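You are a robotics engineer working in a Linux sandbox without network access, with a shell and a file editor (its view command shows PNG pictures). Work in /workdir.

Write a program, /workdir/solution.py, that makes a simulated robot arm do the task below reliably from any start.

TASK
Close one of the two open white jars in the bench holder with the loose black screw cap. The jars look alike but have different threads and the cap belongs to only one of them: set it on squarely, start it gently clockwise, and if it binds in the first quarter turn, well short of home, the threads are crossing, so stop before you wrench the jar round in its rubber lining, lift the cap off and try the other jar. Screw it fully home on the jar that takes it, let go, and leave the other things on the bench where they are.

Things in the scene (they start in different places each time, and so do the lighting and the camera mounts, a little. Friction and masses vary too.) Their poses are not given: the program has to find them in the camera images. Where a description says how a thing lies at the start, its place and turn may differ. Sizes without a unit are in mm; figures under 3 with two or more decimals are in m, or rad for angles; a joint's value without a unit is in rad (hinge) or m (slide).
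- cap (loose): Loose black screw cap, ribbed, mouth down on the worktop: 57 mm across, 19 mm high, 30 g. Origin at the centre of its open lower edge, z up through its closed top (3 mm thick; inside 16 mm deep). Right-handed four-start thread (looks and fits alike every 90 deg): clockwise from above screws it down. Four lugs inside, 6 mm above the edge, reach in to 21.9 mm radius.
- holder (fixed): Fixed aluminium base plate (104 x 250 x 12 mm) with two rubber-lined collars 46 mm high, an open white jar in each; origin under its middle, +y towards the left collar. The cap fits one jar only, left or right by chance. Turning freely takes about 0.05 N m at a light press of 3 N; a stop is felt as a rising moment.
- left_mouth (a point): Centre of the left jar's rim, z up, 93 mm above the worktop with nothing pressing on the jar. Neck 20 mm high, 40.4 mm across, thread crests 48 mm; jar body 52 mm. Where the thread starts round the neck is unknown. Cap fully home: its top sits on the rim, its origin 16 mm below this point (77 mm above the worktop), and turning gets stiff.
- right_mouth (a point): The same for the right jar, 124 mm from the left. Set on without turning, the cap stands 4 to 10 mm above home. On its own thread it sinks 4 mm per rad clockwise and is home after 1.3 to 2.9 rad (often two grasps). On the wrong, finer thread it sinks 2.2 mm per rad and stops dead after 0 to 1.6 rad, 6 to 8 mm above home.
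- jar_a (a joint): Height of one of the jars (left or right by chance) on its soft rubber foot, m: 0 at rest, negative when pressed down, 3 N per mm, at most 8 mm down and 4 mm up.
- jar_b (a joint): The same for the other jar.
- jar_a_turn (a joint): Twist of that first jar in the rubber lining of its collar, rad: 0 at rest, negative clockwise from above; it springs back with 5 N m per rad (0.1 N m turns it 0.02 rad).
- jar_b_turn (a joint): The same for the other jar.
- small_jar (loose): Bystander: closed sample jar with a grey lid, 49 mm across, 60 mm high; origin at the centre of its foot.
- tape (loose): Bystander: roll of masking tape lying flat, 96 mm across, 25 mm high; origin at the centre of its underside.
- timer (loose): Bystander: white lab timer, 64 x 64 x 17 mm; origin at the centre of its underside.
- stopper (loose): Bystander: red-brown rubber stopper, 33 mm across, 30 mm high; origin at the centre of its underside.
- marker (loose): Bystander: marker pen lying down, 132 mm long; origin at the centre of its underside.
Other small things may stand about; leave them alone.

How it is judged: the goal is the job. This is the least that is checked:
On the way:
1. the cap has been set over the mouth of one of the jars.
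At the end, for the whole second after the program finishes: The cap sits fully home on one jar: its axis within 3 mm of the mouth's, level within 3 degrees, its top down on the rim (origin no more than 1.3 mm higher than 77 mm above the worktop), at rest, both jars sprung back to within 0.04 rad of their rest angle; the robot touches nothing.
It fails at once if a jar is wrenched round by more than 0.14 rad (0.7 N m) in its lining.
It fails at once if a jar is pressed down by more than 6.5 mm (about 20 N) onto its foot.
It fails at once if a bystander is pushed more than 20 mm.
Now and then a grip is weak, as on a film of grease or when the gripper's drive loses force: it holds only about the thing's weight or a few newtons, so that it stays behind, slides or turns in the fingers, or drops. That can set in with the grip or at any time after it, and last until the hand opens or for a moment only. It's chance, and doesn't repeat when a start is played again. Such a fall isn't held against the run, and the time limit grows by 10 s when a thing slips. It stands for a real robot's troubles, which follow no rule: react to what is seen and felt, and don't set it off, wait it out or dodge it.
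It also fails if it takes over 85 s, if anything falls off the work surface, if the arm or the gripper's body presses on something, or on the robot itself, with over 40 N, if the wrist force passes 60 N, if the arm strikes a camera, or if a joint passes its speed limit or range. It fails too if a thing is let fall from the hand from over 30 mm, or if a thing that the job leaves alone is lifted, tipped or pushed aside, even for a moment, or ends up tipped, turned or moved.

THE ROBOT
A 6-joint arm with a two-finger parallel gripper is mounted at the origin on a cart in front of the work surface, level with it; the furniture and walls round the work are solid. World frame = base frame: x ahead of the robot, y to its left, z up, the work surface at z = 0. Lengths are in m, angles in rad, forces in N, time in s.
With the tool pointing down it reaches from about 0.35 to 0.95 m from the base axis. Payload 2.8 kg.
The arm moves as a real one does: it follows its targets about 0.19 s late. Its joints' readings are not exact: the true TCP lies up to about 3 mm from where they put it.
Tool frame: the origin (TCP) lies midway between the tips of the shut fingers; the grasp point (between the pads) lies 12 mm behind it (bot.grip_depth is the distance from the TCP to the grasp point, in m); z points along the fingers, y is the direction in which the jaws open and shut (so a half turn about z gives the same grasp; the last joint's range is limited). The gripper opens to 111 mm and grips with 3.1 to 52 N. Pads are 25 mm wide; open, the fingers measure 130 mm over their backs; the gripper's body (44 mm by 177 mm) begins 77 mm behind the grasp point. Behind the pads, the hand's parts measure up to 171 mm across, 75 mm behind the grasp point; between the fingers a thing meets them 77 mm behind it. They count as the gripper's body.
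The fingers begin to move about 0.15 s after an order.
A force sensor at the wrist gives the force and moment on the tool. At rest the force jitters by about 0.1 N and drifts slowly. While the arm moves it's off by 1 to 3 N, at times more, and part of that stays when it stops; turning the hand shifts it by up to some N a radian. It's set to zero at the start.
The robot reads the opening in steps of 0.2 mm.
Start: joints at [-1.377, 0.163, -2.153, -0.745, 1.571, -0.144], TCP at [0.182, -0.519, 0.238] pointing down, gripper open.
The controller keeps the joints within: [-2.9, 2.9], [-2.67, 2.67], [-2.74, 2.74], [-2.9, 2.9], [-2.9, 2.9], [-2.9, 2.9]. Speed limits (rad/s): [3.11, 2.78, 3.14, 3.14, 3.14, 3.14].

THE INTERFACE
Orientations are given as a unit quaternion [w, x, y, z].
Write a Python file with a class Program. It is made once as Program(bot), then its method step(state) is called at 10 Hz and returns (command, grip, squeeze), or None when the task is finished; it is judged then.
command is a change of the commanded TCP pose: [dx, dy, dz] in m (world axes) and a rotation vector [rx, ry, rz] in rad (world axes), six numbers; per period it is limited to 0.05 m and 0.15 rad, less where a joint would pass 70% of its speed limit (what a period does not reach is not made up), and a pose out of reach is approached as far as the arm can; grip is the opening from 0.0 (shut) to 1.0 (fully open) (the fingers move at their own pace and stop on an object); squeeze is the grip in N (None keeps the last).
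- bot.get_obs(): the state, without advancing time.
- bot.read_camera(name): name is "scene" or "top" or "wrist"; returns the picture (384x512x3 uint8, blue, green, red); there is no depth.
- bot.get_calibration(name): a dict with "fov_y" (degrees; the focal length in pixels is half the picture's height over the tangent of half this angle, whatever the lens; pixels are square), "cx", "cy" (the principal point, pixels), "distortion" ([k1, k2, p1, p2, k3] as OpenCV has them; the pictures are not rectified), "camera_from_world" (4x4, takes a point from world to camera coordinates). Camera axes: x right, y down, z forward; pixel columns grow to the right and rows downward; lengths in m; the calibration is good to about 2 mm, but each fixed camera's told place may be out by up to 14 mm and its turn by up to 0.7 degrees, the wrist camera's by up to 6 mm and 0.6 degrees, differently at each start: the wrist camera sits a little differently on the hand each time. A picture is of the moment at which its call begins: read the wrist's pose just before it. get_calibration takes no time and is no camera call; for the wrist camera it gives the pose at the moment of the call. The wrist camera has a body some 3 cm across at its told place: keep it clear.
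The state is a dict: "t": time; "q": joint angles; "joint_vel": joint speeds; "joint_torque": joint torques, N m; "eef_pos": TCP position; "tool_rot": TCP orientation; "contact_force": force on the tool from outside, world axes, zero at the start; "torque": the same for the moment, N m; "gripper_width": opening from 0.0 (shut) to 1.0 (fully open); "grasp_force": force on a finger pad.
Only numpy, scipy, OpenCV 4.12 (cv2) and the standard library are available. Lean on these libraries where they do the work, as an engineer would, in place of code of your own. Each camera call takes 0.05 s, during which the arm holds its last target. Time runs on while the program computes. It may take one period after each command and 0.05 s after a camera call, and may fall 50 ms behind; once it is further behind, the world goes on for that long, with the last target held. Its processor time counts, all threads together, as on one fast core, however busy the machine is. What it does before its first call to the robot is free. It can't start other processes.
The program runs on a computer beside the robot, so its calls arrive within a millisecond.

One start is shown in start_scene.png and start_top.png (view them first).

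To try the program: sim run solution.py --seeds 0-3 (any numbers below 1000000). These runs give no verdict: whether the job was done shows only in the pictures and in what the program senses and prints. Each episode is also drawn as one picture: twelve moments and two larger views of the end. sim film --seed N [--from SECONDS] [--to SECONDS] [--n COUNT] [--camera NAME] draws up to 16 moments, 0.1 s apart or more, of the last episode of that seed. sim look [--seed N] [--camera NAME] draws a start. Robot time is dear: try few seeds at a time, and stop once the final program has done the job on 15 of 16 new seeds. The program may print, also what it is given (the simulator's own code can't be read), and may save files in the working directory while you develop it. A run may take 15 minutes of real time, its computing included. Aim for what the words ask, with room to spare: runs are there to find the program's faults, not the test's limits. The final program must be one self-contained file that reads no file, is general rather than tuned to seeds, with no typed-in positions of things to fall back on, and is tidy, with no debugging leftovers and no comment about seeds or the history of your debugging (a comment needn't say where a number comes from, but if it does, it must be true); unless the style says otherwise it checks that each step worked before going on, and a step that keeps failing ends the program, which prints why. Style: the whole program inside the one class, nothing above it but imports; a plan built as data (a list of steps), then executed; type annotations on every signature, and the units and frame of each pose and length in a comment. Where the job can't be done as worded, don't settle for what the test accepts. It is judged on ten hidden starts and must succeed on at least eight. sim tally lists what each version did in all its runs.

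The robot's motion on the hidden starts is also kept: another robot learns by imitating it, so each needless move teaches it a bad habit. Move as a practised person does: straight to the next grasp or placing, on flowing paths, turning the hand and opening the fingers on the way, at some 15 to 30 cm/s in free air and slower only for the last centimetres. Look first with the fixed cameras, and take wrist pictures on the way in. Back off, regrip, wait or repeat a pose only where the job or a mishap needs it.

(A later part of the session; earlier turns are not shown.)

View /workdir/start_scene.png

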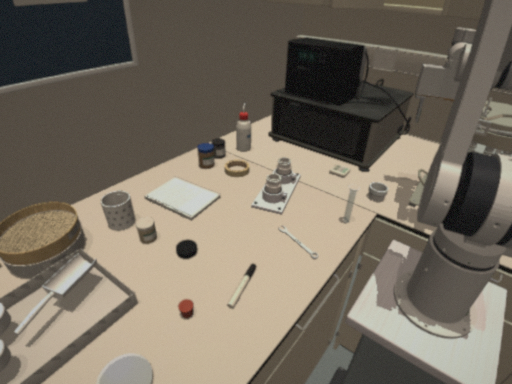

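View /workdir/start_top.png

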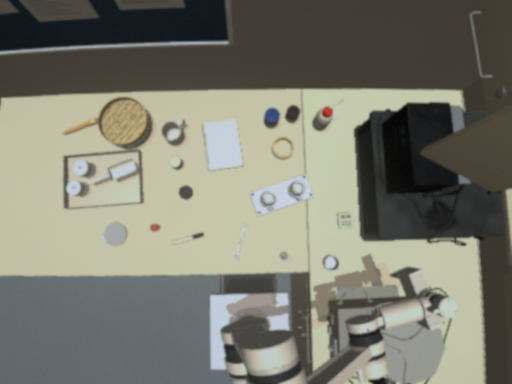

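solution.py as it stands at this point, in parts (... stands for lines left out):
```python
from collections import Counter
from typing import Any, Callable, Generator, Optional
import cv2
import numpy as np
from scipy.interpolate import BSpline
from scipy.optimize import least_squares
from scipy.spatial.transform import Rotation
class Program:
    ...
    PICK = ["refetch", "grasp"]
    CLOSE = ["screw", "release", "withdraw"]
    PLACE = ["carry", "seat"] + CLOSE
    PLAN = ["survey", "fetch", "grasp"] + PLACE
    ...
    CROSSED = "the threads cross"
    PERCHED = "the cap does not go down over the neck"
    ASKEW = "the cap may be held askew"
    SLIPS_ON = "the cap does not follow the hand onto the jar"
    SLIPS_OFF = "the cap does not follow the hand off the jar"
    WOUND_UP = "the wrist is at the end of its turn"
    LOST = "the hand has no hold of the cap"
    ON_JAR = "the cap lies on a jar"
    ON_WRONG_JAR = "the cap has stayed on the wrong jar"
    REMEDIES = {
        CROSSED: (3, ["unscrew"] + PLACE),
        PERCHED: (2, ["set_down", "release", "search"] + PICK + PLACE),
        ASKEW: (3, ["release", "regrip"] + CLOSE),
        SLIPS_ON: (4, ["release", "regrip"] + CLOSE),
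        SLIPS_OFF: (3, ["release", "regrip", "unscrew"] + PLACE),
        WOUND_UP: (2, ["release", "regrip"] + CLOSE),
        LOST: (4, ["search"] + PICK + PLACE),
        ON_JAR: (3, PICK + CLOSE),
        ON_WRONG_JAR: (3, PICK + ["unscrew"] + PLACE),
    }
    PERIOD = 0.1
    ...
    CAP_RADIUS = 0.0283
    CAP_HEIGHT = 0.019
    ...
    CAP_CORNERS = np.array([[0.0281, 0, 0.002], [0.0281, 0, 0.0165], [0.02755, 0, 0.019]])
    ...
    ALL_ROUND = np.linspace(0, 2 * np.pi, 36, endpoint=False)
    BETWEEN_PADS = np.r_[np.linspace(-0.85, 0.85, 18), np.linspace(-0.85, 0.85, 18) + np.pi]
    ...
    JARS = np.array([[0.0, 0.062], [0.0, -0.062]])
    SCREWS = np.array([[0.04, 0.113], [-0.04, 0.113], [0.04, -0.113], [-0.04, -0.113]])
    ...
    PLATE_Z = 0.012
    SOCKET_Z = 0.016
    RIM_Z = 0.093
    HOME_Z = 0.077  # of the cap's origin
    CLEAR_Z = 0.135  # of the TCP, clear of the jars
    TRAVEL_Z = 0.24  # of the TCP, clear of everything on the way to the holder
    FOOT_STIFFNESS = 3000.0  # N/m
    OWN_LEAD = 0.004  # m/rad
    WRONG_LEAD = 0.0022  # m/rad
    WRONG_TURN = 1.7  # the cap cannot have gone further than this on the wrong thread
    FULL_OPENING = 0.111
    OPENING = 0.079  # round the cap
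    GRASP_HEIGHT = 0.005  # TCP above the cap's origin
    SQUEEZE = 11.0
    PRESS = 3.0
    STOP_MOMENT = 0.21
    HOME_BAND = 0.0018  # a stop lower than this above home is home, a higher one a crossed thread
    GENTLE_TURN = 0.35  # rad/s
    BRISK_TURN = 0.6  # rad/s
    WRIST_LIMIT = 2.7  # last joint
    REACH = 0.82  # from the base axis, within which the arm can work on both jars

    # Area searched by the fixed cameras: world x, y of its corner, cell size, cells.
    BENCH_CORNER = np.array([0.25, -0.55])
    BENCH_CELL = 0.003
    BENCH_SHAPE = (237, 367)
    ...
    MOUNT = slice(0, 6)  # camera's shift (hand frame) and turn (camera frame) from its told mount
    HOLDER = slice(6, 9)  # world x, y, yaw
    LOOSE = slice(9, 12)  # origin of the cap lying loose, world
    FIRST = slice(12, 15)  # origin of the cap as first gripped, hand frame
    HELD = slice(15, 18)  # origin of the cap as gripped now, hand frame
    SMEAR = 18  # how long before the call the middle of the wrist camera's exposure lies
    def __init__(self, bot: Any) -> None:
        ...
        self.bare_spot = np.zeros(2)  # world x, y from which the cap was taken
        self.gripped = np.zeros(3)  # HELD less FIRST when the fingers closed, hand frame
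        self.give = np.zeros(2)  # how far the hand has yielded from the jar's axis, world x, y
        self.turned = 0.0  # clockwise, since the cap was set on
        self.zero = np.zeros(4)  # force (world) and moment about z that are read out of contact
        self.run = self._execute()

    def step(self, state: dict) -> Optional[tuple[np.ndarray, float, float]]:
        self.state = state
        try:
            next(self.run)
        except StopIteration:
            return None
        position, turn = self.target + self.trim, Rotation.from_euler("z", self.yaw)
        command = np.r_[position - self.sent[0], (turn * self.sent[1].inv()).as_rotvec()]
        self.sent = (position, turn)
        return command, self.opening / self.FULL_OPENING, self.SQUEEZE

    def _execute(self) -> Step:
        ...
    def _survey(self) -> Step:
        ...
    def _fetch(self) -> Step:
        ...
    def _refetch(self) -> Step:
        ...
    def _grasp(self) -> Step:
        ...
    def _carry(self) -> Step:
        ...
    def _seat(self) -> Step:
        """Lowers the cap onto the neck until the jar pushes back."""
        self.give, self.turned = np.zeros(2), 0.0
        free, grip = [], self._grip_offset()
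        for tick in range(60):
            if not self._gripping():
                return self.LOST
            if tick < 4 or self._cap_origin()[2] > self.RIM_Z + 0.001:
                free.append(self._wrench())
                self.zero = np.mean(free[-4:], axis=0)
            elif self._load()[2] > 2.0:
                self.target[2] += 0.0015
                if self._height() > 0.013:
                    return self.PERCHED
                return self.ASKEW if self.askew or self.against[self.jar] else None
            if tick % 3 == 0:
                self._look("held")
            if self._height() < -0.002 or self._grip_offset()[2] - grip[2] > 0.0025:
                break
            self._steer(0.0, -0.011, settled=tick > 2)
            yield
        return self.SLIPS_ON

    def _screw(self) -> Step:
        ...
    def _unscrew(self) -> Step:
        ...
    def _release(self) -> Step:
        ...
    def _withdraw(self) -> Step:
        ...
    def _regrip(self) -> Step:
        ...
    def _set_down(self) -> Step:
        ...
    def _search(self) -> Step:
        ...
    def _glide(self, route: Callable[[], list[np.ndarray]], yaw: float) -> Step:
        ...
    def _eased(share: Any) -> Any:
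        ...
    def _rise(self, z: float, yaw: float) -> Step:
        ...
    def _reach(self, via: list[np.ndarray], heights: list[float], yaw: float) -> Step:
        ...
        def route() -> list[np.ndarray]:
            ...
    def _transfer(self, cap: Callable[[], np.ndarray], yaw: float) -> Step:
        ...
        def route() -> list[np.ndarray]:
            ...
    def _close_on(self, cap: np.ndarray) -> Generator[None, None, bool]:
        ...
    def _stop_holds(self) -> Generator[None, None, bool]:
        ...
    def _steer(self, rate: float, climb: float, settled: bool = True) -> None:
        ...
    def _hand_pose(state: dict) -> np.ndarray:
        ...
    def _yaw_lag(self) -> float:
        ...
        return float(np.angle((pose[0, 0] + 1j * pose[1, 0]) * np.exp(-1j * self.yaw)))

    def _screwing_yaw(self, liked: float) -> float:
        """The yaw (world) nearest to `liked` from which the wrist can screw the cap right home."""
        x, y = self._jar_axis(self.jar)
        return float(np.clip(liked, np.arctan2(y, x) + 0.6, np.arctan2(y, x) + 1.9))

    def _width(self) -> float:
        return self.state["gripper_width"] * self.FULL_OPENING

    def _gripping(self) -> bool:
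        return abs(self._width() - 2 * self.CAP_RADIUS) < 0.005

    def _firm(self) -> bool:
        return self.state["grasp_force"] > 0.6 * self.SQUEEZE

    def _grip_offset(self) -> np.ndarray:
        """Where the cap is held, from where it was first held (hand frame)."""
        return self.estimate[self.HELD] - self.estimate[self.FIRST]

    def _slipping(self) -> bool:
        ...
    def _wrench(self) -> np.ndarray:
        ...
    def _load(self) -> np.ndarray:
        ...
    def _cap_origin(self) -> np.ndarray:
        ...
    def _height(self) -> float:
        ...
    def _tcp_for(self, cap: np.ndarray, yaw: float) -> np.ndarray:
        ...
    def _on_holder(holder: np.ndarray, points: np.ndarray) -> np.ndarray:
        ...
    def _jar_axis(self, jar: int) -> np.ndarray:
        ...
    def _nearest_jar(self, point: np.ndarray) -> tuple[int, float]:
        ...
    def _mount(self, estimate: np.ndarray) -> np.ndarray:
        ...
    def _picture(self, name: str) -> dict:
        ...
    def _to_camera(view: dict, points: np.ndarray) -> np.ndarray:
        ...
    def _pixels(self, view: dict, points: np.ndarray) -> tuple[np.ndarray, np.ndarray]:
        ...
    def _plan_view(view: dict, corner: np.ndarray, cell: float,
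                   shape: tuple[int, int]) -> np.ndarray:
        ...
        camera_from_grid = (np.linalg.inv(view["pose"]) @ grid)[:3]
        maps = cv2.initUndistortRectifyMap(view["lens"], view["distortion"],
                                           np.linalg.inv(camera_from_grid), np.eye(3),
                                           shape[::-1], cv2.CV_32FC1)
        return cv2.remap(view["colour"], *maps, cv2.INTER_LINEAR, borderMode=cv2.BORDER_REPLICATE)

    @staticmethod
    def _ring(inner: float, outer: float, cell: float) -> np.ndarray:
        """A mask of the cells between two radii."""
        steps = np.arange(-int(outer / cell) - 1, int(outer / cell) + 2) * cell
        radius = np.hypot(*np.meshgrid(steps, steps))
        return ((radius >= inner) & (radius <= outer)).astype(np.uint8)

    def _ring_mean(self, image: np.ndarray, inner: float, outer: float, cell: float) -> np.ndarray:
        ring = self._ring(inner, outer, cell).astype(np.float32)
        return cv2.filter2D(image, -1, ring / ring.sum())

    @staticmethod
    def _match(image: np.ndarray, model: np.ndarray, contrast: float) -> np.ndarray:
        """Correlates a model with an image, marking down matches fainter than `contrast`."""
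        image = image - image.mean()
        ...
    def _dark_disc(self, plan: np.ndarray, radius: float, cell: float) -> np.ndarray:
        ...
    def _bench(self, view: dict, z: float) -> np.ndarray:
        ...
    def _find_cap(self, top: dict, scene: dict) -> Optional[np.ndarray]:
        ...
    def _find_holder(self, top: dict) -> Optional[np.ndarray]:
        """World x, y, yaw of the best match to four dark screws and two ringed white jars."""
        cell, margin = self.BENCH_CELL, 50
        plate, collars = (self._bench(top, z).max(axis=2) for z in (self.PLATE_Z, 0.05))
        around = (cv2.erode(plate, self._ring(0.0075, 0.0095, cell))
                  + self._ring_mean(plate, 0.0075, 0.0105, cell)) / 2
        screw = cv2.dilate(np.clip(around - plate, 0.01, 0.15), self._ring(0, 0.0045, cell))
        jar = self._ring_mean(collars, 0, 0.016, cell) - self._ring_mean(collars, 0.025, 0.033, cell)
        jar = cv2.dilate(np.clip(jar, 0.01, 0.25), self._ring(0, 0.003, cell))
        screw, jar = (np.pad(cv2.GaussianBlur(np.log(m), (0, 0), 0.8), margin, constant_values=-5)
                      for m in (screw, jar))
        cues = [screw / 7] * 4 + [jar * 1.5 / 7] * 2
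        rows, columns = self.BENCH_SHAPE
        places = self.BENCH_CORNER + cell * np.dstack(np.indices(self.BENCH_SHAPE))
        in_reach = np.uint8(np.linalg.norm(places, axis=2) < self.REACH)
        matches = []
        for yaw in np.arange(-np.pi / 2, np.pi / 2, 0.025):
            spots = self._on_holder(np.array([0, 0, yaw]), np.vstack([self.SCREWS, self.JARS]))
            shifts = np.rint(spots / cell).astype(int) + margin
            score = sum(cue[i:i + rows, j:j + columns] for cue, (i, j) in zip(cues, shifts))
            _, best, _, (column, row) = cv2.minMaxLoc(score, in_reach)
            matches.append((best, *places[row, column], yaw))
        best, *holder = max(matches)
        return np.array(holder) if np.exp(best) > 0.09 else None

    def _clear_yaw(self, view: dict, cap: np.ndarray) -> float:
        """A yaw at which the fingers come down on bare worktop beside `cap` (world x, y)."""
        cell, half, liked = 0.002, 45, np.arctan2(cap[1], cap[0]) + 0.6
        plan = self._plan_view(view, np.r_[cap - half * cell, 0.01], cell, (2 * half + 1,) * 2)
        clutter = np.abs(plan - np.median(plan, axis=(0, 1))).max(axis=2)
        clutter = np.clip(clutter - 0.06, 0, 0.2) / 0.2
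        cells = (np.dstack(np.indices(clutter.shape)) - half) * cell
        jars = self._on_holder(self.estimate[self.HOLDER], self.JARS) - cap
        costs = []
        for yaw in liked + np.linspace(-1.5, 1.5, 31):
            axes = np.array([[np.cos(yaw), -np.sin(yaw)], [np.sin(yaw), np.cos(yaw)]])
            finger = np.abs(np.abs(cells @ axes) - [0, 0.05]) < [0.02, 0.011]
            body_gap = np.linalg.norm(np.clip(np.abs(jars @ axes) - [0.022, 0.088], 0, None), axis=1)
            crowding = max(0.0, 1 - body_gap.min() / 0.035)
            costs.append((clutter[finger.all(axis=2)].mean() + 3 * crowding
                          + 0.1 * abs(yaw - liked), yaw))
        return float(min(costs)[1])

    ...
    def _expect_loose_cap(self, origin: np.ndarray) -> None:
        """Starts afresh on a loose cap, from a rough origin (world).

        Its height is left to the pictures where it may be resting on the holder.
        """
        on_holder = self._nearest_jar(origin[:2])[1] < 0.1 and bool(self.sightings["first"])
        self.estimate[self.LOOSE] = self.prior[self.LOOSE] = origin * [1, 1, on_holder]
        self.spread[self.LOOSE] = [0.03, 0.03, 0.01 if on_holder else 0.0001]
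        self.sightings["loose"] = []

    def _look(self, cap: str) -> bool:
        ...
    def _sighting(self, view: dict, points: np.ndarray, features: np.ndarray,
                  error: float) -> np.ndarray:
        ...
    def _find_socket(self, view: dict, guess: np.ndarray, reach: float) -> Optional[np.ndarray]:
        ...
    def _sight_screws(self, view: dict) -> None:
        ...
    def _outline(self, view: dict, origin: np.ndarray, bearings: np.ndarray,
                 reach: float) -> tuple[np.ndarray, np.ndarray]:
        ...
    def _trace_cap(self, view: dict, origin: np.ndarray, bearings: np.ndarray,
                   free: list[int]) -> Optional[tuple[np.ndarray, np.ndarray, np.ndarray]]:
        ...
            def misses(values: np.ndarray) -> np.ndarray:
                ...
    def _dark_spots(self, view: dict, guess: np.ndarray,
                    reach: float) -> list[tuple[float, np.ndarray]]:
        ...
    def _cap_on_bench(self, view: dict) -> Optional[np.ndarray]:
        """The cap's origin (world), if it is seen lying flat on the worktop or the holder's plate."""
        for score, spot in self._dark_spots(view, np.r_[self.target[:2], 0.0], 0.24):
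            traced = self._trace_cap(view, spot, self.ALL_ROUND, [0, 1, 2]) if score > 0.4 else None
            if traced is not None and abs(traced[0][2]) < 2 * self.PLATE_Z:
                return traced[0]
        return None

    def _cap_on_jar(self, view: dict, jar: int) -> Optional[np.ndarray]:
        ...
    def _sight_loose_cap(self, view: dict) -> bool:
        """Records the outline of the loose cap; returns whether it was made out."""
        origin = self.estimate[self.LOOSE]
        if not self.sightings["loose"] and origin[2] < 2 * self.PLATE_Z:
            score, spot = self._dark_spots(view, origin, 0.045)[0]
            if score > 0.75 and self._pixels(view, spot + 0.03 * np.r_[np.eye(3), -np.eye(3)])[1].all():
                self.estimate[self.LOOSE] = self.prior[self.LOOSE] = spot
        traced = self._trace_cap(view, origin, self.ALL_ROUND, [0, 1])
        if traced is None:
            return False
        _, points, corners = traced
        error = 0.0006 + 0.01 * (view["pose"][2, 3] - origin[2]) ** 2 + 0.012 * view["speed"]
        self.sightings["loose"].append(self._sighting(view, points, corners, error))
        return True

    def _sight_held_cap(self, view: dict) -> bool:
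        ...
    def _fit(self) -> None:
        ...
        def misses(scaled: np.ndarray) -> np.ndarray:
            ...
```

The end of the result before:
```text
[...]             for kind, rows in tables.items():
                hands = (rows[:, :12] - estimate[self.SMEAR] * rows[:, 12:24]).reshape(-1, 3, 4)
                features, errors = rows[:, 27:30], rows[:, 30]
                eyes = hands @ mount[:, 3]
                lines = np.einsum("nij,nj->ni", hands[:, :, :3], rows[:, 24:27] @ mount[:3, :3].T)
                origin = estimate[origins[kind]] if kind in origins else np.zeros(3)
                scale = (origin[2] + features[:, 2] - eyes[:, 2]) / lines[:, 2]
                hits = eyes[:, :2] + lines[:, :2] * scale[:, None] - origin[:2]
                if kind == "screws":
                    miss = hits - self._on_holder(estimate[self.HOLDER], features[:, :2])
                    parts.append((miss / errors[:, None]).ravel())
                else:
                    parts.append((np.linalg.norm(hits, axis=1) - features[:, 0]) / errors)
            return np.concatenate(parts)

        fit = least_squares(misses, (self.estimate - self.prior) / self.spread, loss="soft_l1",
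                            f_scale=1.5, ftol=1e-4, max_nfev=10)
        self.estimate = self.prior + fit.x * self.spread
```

```bash
cd /workdir; python3 - <<'E'
s=open('solution.py').read()
def rep(a,b):
    global s
    assert s.count(a)==1,a
    s=s.replace(a,b)
rep('if self._height() > 0.013:','if self._height() > self.PERCH_HEIGHT:')
rep('''    GENTLE_TURN = 0.35''','''    PERCH_HEIGHT = 0.012  # a cap that meets the jar higher above home is off centre\n    GENTLE_TURN = 0.35''')
rep('[1] < 0.1 and bool','[1] < 0.11 and bool')
rep('''        jar = self._ring_mean(collars, 0, 0.016, cell) - self._ring_mean(collars, 0.025, 0.033, cell)
''','''        jar = (self._ring_mean(collars, 0, 0.016, cell)
               - self._ring_mean(collars, 0.025, 0.033, cell))
''')
rep('''            body_gap = np.linalg.norm(np.clip(np.abs(jars @ axes) - [0.022, 0.088], 0, None), axis=1)
            crowding = max(0.0, 1 - body_gap.min() / 0.035)
''','''            off_body = np.clip(np.abs(jars @ axes) - [0.022, 0.088], 0, None)
            crowding = max(0.0, 1 - np.linalg.norm(off_body, axis=1).min() / 0.035)
''')
rep("if it is seen lying flat on the worktop or the holder's plate.","if it is seen lying on the worktop or the holder's plate.")
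rep('''            if score > 0.75 and self._pixels(view, spot + 0.03 * np.r_[np.eye(3), -np.eye(3)])[1].all():
''','''            in_picture = self._pixels(view, spot + 0.03 * np.r_[np.eye(3), -np.eye(3)])[1].all()
            if score > 0.75 and in_picture:
''')
rep('''    def _width(self) -> float:
''','''    def _width(self) -> float:
        """The gap between the pads, m."""
''')
rep('''    def _gripping(self) -> bool:
''','''    def _gripping(self) -> bool:
        """Whether the fingers stand as far apart as the cap is wide."""
''')
rep('''    def _firm(self) -> bool:
''','''    def _firm(self) -> bool:
        """Whether the pads press about as hard as they were told to."""
''')
rep('''cell: float) -> np.ndarray:
        ring = self''','''cell: float) -> np.ndarray:
        """The image's mean between two radii round each cell."""
        ring = self''')
rep('''-> Optional[tuple[np.ndarray, float, float]]:
''','''-> Optional[tuple[np.ndarray, float, float]]:
        """Runs the plan for one period and orders the change of pose (world) that it asks for."""
''')
open('solution.py','w').write(s)
E
awk 'length>100{print FNR": "length}' solution.py; sim run solution.py --seeds 5000-5007
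```

```text
seed 5000: ran (18.12 s, 0.07 s of it while the program computed)
  peaks (forces smoothed over 0.04 s; joint_speed as a share of its limit): {'wrist_N': 6.92, 'joint_speed': 0.28}
  printed:
    The cap is home on the left jar.
seed 5001: ran (27.27 s, 0.07 s of it while the program computed)
  peaks (forces smoothed over 0.04 s; joint_speed as a share of its limit): {'wrist_N': 7.91, 'joint_speed': 0.28}
  printed:
    At 12.9 s, step 'screw': the threads cross.
    The cap is home on the right jar.
seed 5002: ran (16.32 s, 0.07 s of it while the program computed)
  peaks (forces smoothed over 0.04 s; joint_speed as a share of its limit): {'wrist_N': 6.29, 'joint_speed': 0.25}
  printed:
    The cap is home on the left jar.
seed 5003: ran (30.33 s, 0.08 s of it while the program computed)
  peaks (forces smoothed over 0.04 s; joint_speed as a share of its limit): {'wrist_N': 9.93, 'joint_speed': 0.31}
  printed:
    At 10.8 s, step 'seat': the cap does not follow the hand onto the jar.
    At 12.7 s, step 'screw': the cap does not follow the hand onto the jar.
    At 17.2 s, step 'screw': the threads cross.
    The cap is home on the right jar.
seed 5004: ran (30.48 s, 0.08 s of it while the program computed)
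  peaks (forces smoothed over 0.04 s; joint_speed as a share of its limit): {'wrist_N': 7.37, 'joint_speed': 0.28}
  printed:
    At 5.7 s, step 'carry': the hand has no hold of the cap.
    At 16.9 s, step 'screw': the threads cross.
    The cap is home on the right jar.
seed 5005: ran (26.52 s, 0.07 s of it while the program computed)
  peaks (forces smoothed over 0.04 s; joint_speed as a share of its limit): {'wrist_N': 7.41, 'joint_speed': 0.29}
  printed:
    At 12.5 s, step 'screw': the threads cross.
    The cap is home on the right jar.
seed 5006: ran (26.22 s, 0.07 s of it while the program computed)
  peaks (forces smoothed over 0.04 s; joint_speed as a share of its limit): {'wrist_N': 10.37, 'joint_speed': 0.34}
  printed:
    At 13.7 s, step 'screw': the threads cross.
    The cap is home on the right jar.
seed 5007: ran (18.81 s, 0.06 s of it while the program computed)
  peaks (forces smoothed over 0.04 s; joint_speed as a share of its limit): {'wrist_N': 8.45, 'joint_speed': 0.24}
  printed:
    The cap is home on the left jar.
seed 5000 drawn, picture: /workdir/pics/film_69_5000.png
seed 5001 drawn, picture: /workdir/pics/film_69_5001.png
seed 5002 drawn, picture: /workdir/pics/film_69_5002.png
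seed 5003 drawn, picture: /workdir/pics/film_69_5003.png
seed 5004 drawn, picture: /workdir/pics/film_69_5004.png
seed 5005 drawn, picture: /workdir/pics/film_69_5005.png
seed 5006 drawn, picture: /workdir/pics/film_69_5006.png
seed 5007 drawn, picture: /workdir/pics/film_69_5007.png
8 run
```

```bash
cd /workdir; sim run solution.py --seeds 5008-5015 | grep -v drawn; python3 - <<'E'
import cv2,glob,numpy as np
F=sorted(glob.glob('pics/film_*_50[01][0-9].png'),key=lambda f:f[-8:]);I=[]
for f in F:
    im=cv2.imread(f)[675:,:600];I.append(cv2.putText(cv2.resize(im,(480,360),interpolation=cv2.INTER_AREA),f[-8:-4],(200,25),0,.8,(0,0,255),2))
cv2.imwrite('o.png',np.vstack([np.hstack(I[i:i+4]) for i in range(0,16,4)]))
E
```

View /workdir/o.png

```text
seed 5008: ran (15.89 s, 0.09 s of it while the program computed)
  peaks (forces smoothed over 0.04 s; joint_speed as a share of its limit): {'wrist_N': 6.29, 'joint_speed': 0.24}
  printed:
    The cap is home on the left jar.
seed 5009: ran (15.38 s, 0.08 s of it while the program computed)
  peaks (forces smoothed over 0.04 s; joint_speed as a share of its limit): {'wrist_N': 7.67, 'joint_speed': 0.38}
  printed:
    The cap is home on the left jar.
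seed 5010: ran (16.52 s, 0.07 s of it while the program computed)
  peaks (forces smoothed over 0.04 s; joint_speed as a share of its limit): {'wrist_N': 7.48, 'joint_speed': 0.36}
  printed:
    The cap is home on the left jar.
seed 5011: ran (22.35 s, 0.1 s of it while the program computed)
  peaks (forces smoothed over 0.04 s; joint_speed as a share of its limit): {'wrist_N': 7.25, 'joint_speed': 0.31}
  printed:
    At 10.6 s, step 'screw': the threads cross.
    The cap is home on the right jar.
seed 5012: ran (19.87 s, 0.07 s of it while the program computed)
  peaks (forces smoothed over 0.04 s; joint_speed as a share of its limit): {'wrist_N': 6.87, 'joint_speed': 0.39}
  printed:
    At 5.6 s, step 'carry': the hand has no hold of the cap.
    The cap is home on the left jar.
seed 5013: ran (16.82 s, 0.07 s of it while the program computed)
  peaks (forces smoothed over 0.04 s; joint_speed as a share of its limit): {'wrist_N': 7.06, 'joint_speed': 0.22}
  printed:
    The cap is home on the left jar.
seed 5014: ran (18.15 s)
  peaks (forces smoothed over 0.04 s; joint_speed as a share of its limit): {'wrist_N': 8.03, 'joint_speed': 0.34}
  printed:
    At 9.3 s, step 'screw': the cap does not follow the hand onto the jar.
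    The cap is home on the left jar.
seed 5015: ran (31.17 s, 0.07 s of it while the program computed)
  peaks (forces smoothed over 0.04 s; joint_speed as a share of its limit): {'wrist_N': 7.21, 'joint_speed': 0.37}
  printed:
    At 5.2 s, step 'carry': the hand has no hold of the cap.
    At 16.3 s, step 'screw': the threads cross.
    The cap is home on the right jar.
8 run
```

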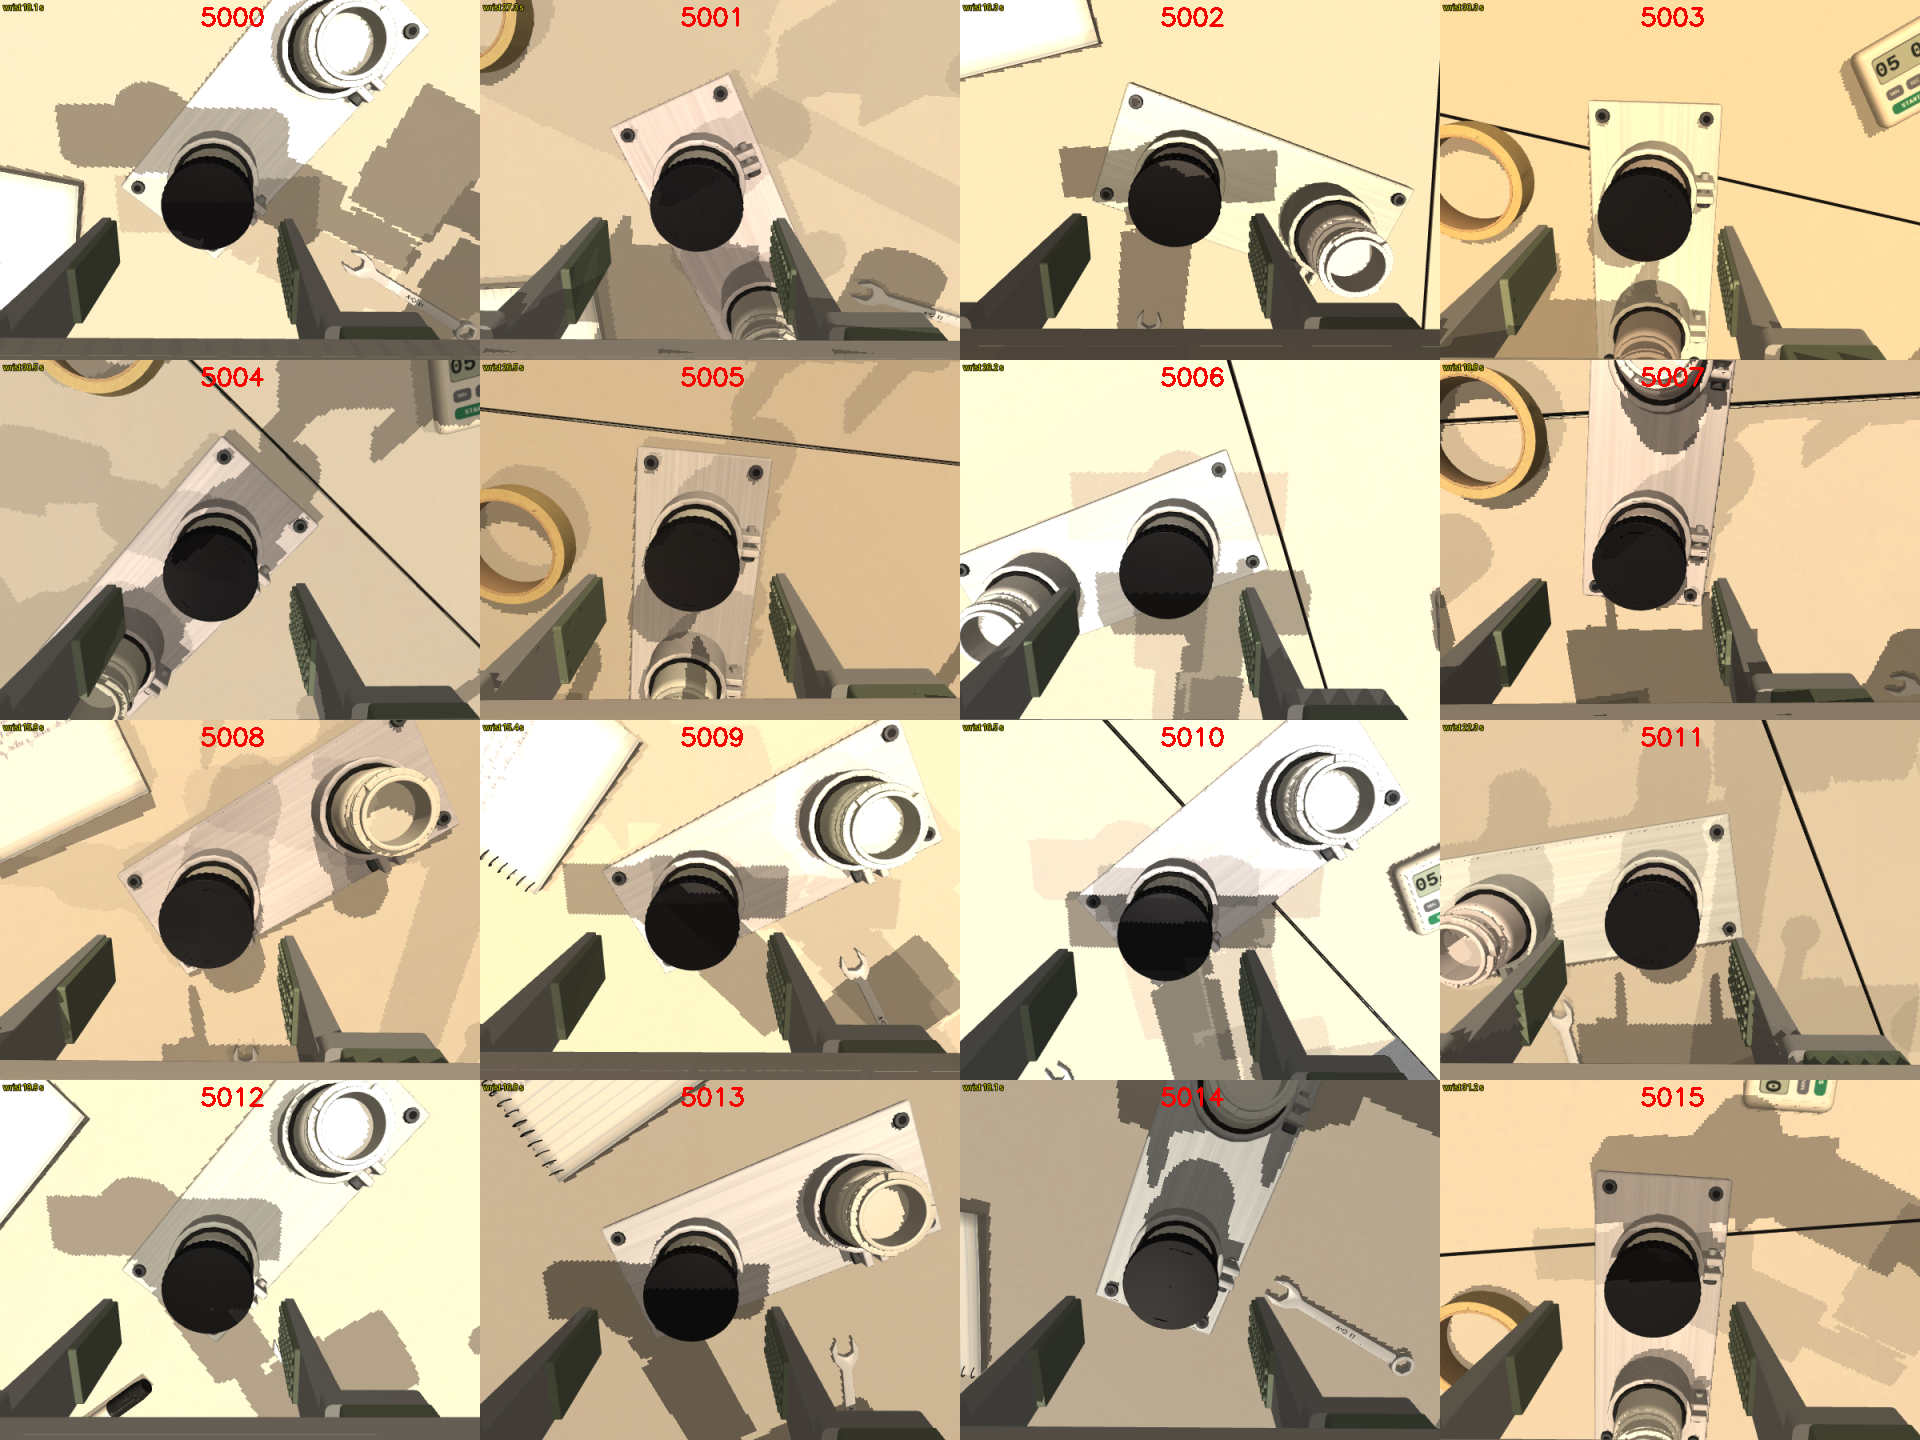

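```bash
cd /workdir; sim tally | tail -25; ls -l --time-style=full-iso solution.py pics/film_69_5000.png; python3 -m py_compile solution.py && echo compiles; grep -nE 'seed|pickle|open\(|TODO' solution.py; for s in 5004 5012 5015; do sim film --seed $s --from 4.6 --to 6.7 --n 8 --camera wrist; done; python3 - <<'E'
import cv2,glob,numpy as np
I=[cv2.imread(sorted(glob.glob('pics/part_*_%d.png'%s))[-1]) for s in (5004,5012,5015)]
cv2.imwrite('o.png',np.hstack([cv2.resize(i,None,fx=.55,fy=.55,interpolation=cv2.INTER_AREA) for i in I]))
E
```

View /workdir/o.png

```text
version 1, dump.py: 36 runs, on seeds 0-11,100-123; peak wrist force 0 N, highest fall 0 mm, largest shift of a thing to be left alone 0 mm
version 2, ex.py: 2 runs, on seeds 0-1; peak wrist force 40 N, highest fall 0 mm, largest shift of a thing to be left alone 0 mm
version 3, dev.py: 2 runs, on seeds 0-1; peak wrist force 7 N, highest fall 0 mm, largest shift of a thing to be left alone 0 mm
version 4, dev.py: 6 runs, on seeds 2-7; peak wrist force 50 N, highest fall 0 mm, largest shift of a thing to be left alone 0 mm
version 5, dev.py: 6 runs, on seeds 112-117; peak wrist force 8 N, highest fall 0 mm, largest shift of a thing to be left alone 0 mm
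version 6, dev.py: 1 runs, on seeds 112; peak wrist force 6 N, highest fall 0 mm, largest shift of a thing to be left alone 0 mm
version 7, dev_drop.py: 4 runs, on seeds 20-23; peak wrist force 10 N, highest fall 92 mm, largest shift of a thing to be left alone 0 mm
version 8, dev.py: 1 runs, on seeds 112; peak wrist force 9 N, highest fall 0 mm, largest shift of a thing to be left alone 0 mm
version 9, dev_drop.py: 1 runs, on seeds 22; peak wrist force 8 N, highest fall 80 mm, largest shift of a thing to be left alone 0 mm
version 10, dev_inj.py: 2 runs, on seeds 116-117; peak wrist force 8 N, highest fall 2 mm, largest shift of a thing to be left alone 0 mm
version 11, solution.py as it stands: 16 runs, on seeds 5000-5015; peak wrist force 10 N, highest fall 0 mm, largest shift of a thing to be left alone 0 mm
-rw-r--r-- 1 agent agent 738010 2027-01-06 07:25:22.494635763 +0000 pics/film_69_5000.png
-rw-r--r-- 1 agent agent  47511 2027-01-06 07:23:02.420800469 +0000 solution.py
compiles
picture: /workdir/pics/part_3_5004.png
picture: /workdir/pics/part_4_5012.png
picture: /workdir/pics/part_5_5015.png
```

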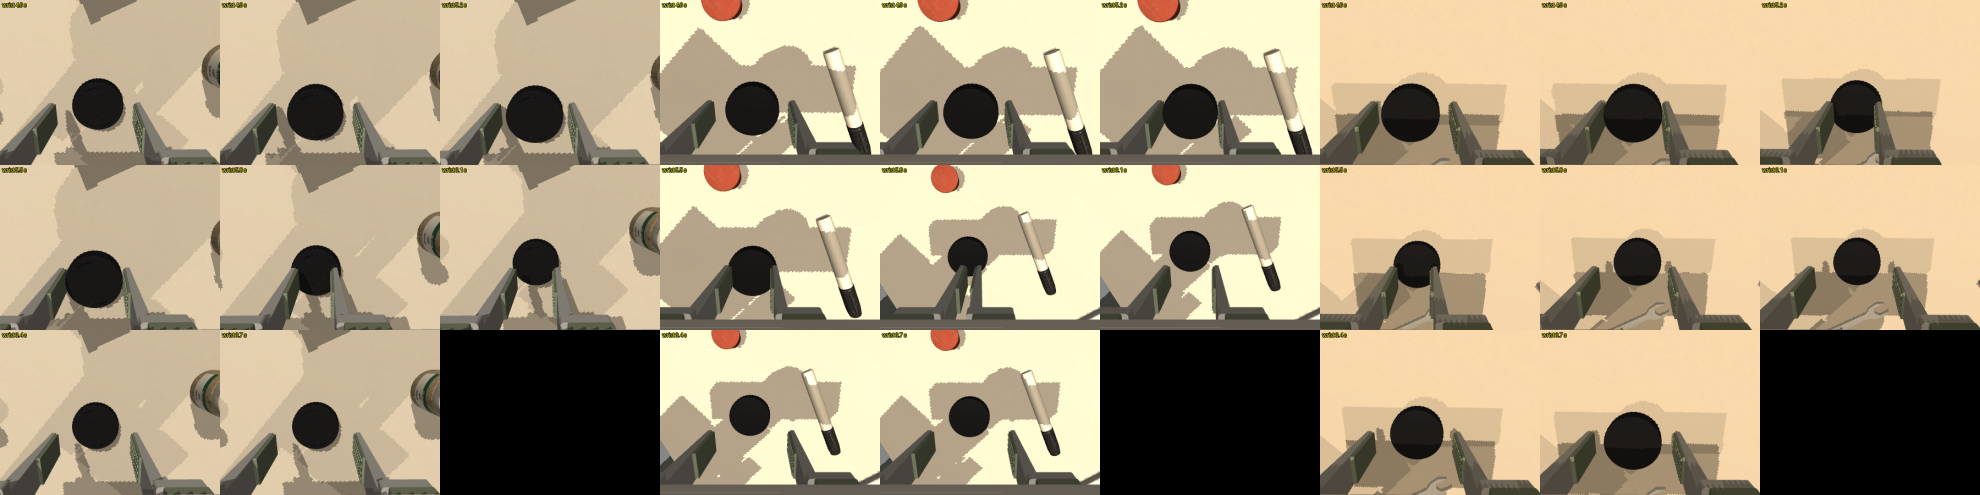

